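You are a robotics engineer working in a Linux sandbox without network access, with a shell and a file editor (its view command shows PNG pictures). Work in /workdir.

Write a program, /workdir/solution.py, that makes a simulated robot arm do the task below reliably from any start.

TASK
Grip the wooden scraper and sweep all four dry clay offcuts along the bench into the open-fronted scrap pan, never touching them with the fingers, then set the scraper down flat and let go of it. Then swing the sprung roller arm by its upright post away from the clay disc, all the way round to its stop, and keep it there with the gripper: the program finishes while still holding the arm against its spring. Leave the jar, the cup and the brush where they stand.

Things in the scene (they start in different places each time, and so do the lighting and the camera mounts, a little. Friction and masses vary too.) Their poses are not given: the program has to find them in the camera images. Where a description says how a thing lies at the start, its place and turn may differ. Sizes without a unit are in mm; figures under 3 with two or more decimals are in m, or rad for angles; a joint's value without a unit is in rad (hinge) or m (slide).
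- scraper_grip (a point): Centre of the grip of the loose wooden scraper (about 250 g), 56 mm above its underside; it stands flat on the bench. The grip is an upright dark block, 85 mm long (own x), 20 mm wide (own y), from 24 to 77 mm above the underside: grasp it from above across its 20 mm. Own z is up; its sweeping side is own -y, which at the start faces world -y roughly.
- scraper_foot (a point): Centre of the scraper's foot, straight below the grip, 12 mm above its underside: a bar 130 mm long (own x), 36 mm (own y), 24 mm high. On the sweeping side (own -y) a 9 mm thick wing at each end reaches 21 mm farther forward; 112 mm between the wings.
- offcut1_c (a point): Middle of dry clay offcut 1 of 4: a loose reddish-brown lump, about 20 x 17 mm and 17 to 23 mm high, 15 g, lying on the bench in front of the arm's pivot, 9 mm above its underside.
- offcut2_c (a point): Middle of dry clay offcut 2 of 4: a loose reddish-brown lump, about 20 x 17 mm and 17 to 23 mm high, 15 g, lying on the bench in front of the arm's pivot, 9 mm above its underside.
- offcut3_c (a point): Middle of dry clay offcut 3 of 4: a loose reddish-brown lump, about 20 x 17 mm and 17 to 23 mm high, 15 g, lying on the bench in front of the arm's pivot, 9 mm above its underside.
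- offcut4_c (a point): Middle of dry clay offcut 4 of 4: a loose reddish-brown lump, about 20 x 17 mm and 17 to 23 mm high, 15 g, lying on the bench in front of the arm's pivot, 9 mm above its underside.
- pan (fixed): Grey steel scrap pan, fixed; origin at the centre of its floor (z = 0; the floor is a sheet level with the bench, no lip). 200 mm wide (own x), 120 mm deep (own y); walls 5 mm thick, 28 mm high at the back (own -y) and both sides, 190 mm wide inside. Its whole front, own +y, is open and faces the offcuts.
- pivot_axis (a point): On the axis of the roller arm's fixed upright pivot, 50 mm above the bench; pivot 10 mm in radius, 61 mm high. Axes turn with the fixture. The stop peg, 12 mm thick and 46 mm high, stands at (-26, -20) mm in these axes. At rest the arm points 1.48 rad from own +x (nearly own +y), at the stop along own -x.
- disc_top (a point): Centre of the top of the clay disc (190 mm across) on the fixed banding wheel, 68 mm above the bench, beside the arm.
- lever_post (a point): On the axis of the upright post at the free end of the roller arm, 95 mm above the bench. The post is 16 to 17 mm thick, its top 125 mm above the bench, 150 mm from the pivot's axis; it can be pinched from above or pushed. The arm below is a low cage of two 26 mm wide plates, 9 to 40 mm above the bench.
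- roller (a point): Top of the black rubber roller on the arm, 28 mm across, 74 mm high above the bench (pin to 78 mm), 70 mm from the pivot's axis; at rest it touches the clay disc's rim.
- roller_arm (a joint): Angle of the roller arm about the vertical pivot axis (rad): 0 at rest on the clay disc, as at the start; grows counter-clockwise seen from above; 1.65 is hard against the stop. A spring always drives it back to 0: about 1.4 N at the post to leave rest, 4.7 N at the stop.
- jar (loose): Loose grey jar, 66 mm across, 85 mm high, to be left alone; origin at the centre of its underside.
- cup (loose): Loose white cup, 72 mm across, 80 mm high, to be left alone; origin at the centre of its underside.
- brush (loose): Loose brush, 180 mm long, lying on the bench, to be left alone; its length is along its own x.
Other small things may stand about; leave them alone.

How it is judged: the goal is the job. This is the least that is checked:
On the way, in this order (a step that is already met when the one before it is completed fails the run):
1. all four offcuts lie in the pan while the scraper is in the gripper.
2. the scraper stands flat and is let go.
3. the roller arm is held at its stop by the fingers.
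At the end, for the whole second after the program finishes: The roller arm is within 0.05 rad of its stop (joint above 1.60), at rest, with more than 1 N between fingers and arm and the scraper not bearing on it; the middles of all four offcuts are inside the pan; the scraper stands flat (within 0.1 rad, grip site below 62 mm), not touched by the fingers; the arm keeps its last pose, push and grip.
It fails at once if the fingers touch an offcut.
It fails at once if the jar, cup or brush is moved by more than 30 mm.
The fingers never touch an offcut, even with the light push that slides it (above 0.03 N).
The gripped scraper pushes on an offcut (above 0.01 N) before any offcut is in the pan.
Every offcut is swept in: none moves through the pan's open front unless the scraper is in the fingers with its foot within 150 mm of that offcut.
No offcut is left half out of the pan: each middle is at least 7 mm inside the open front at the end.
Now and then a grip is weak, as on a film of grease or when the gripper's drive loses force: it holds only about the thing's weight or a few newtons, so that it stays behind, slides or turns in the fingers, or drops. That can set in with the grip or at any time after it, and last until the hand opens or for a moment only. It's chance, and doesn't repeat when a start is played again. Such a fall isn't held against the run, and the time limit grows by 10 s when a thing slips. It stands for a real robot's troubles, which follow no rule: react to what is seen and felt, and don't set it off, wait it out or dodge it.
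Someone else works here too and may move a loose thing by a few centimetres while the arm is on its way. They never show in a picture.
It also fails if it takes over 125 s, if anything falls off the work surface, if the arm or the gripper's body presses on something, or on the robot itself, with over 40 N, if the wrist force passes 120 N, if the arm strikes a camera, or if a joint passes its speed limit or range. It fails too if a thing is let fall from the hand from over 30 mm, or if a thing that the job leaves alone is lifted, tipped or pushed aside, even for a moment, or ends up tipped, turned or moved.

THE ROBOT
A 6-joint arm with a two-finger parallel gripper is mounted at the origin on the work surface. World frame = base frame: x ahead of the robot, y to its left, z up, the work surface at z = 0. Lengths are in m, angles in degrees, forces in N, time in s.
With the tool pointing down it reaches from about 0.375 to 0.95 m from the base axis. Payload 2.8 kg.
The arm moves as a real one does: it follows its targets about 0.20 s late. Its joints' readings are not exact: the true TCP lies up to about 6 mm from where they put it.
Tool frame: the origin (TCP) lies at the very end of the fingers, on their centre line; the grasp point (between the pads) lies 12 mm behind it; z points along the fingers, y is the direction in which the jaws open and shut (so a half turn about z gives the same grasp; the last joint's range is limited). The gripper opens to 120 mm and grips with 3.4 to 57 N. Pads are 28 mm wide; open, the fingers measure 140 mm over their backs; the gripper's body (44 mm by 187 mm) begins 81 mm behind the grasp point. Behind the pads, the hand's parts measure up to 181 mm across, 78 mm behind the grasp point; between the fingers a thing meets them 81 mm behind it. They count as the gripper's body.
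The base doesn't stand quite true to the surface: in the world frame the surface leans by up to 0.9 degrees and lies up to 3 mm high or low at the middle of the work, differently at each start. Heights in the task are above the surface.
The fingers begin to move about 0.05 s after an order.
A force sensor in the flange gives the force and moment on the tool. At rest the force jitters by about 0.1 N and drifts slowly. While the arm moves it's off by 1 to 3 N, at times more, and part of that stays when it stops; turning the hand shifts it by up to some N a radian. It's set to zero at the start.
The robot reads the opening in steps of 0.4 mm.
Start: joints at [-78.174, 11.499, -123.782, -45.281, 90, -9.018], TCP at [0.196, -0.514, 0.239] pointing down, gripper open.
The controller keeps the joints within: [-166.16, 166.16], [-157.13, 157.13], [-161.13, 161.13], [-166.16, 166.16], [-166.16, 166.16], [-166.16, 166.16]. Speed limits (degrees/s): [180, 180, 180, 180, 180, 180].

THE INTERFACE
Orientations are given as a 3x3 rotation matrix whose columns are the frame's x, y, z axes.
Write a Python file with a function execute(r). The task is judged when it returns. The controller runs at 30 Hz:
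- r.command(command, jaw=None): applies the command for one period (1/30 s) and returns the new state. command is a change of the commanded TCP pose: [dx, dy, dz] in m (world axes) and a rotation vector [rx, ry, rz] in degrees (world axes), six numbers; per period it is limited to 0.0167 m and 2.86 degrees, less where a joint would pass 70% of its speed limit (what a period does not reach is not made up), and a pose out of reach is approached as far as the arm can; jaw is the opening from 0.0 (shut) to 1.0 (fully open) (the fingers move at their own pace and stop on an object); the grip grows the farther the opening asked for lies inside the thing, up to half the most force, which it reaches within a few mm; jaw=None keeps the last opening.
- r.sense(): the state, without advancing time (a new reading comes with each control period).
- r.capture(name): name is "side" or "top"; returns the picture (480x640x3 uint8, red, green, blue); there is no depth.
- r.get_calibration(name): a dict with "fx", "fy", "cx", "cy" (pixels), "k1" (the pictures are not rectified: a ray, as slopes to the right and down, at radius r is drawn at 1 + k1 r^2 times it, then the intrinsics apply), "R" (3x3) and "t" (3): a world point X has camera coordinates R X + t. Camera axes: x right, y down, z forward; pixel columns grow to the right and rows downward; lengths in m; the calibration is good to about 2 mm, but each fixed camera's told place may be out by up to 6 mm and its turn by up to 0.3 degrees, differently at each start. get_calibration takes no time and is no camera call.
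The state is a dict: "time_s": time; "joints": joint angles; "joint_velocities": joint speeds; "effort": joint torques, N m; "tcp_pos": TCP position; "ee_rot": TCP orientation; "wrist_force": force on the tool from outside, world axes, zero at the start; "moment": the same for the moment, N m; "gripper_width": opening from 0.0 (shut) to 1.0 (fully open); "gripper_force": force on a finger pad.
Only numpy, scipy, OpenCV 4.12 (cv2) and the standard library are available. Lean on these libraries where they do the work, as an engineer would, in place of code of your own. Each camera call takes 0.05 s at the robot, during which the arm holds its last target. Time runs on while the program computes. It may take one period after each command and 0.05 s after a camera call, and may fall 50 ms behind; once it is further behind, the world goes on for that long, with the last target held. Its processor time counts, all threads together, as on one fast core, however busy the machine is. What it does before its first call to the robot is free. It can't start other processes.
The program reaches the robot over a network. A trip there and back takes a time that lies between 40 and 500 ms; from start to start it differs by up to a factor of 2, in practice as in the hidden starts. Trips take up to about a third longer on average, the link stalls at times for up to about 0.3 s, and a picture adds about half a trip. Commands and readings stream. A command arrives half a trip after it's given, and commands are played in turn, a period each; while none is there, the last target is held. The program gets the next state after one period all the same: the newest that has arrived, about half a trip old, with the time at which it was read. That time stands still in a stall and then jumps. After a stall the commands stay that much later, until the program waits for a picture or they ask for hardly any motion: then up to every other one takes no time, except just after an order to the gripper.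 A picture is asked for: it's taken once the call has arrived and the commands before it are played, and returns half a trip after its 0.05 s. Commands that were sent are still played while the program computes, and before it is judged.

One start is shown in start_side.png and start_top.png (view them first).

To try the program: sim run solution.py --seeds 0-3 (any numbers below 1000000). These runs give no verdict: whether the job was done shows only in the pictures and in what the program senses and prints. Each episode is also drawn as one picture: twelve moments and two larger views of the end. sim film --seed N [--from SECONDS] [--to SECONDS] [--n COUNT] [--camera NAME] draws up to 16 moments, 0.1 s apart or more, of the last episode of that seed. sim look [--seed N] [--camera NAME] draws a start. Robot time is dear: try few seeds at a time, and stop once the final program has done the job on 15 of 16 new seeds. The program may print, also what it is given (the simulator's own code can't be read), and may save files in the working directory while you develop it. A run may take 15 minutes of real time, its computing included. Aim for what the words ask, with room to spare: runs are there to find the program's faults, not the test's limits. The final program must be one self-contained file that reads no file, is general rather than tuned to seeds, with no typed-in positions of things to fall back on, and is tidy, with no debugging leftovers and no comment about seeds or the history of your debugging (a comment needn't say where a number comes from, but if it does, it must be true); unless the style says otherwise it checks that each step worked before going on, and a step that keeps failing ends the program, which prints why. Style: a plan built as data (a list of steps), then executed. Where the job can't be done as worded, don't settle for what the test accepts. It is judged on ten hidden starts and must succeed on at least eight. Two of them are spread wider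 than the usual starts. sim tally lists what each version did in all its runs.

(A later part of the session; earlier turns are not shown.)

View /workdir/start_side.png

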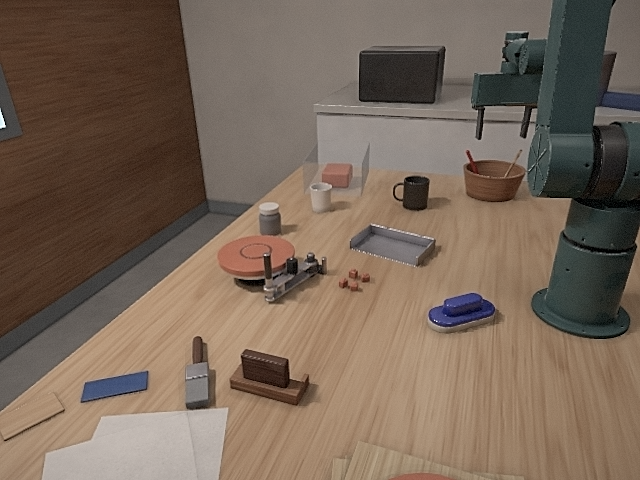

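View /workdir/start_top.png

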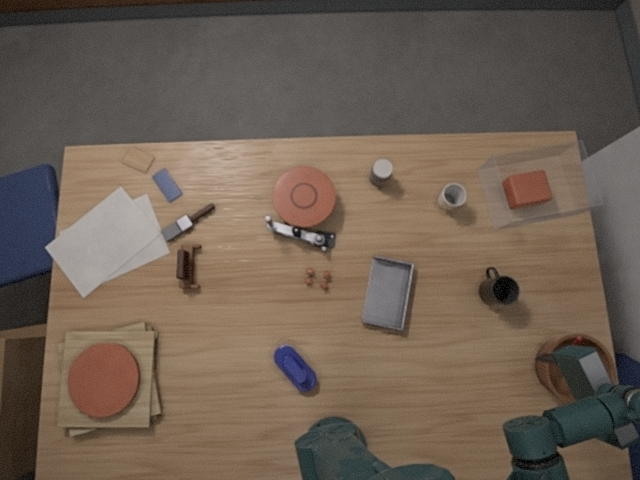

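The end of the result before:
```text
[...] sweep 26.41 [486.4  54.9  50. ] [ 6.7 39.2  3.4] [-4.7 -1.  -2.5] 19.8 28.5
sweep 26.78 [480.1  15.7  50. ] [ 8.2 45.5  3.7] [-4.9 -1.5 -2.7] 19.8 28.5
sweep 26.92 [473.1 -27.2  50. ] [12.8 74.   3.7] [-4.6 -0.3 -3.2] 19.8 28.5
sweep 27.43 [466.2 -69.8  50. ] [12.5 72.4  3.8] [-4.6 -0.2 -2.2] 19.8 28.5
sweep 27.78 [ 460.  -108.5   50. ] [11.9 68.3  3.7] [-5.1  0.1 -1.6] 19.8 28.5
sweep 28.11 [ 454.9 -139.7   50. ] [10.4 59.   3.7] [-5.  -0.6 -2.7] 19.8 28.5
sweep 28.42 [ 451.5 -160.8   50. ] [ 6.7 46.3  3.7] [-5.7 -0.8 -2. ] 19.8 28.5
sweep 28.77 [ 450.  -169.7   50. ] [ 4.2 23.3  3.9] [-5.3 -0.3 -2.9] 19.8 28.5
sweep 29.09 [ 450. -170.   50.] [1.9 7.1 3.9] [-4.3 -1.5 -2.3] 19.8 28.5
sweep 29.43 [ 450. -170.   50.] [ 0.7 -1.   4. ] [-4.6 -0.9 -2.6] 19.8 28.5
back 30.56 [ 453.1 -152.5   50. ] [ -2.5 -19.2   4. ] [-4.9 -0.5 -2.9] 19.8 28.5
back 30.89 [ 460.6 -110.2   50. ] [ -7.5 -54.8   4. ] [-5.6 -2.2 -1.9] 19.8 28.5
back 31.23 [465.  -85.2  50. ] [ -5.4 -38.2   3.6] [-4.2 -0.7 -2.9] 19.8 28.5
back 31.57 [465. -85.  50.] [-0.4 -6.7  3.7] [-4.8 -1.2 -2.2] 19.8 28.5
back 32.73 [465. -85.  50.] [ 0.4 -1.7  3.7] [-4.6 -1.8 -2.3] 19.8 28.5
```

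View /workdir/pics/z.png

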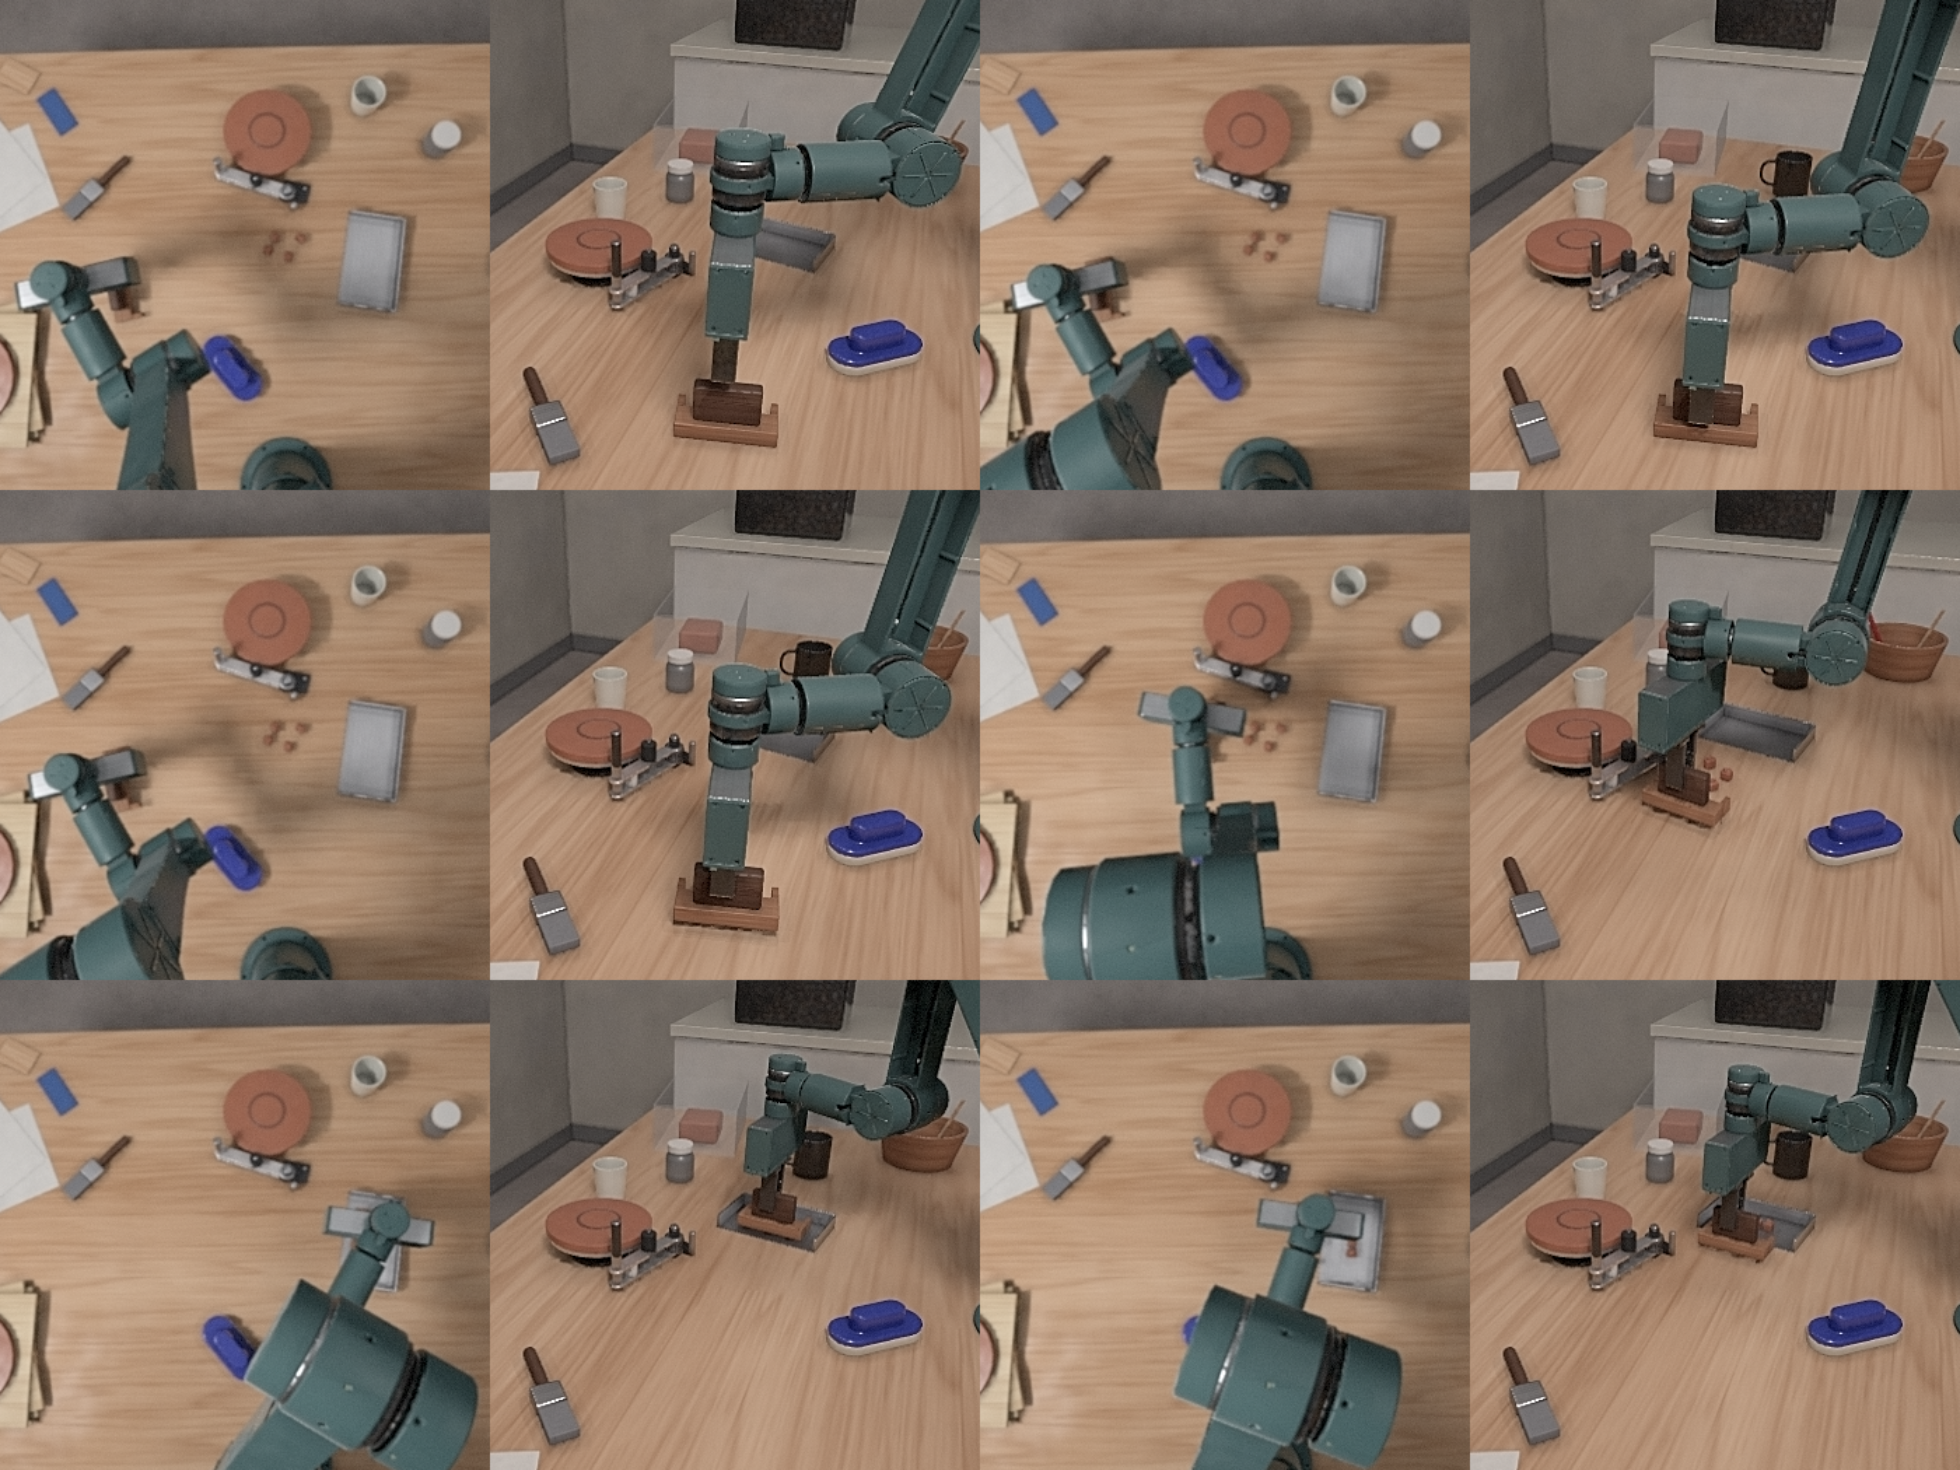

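```bash
cd /workdir; cat > dev/z.py <<'E'
from common import load
from vis import *
import pickle
log,pics,cal=pickle.load(open('data/e1.pkl','rb'))
C={n:Camera(c) for n,c in cal.items()}
out=[]
for n in('start','hover','down','closed','behind','out'):
    t,s,st=pics[n];p=st['tcp_pos'];R=st['ee_rot'];w=st['gripper_width']*60
    pose=np.array([p[0],p[1],np.arctan2(R[1,0],R[0,0]),p[2]])
    v=View(C['side'],s);k=5
    im=cv2.resize(s,None,fx=k,fy=k,interpolation=cv2.INTER_CUBIC);im=(255*(im/255)**.6).astype(np.uint8)
    pts,_=outline(v,[Box(-14,14,w,w+10,0,90),Box(-14,14,-w-10,-w,0,90),Box(-22,22,-93,93,93,160)],pose)
    for u in v.camera.project(place(pose,pts)): cv2.circle(im,tuple(np.rint((u+.5)*k-.5).astype(int)),1,(0,255,0),-1)
    u=(v.camera.project(p+[0,0,.05])*k).astype(int);out.append(im[u[1]-380:u[1]+380,u[0]-300:u[0]+300])
cv2.imwrite('pics/z.png',np.vstack([np.hstack(out[:3]),np.hstack(out[3:])])[...,::-1])
def tri(C,ut,us):
    r=optimize.least_squares(lambda X:np.r_[C['top'].project(X)-ut,C['side'].project(X)-us],[.4,0,.2]);return r.x.round(3),r.fun.round(1)
# joint-4 cap centre is side only; use top for its place
for nm,(ut,us) in {'j6 top (down)':((130+(1058-980)/1.4,100+285/1.4),(190+(1718-1470)/1.4,70+197/1.4))}.items(): print(nm,tri(C,ut,us))
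d=load(1);Cb={n:Camera(c) for n,c in d['cal'].items()};print('bottle top',tri(Cb,(130+675-400,130+236),(140+742-400,170+22)))
d=load(9+1);Cb={n:Camera(c) for n,c in d['cal'].items()};print('bottle top',tri(Cb,(130+1073-800,130+775-540),(140+1147-800,170+571-540)))
E
python3 dev/z.py
```

View /workdir/pics/z.png

View /workdir/pics/film_17_0.png

```text
j6 top (down) (array([0.399, 0.326, 0.321]), array([-0.2, -1.1,  0.7,  0.1]))
bottle top (array([ 0.227, -0.159,  0.182]), array([-0.1, -1.4,  1.3,  0. ]))
bottle top (array([ 0.237, -0.16 ,  0.179]), array([-0. , -0.6,  0.5,  0. ]))
```

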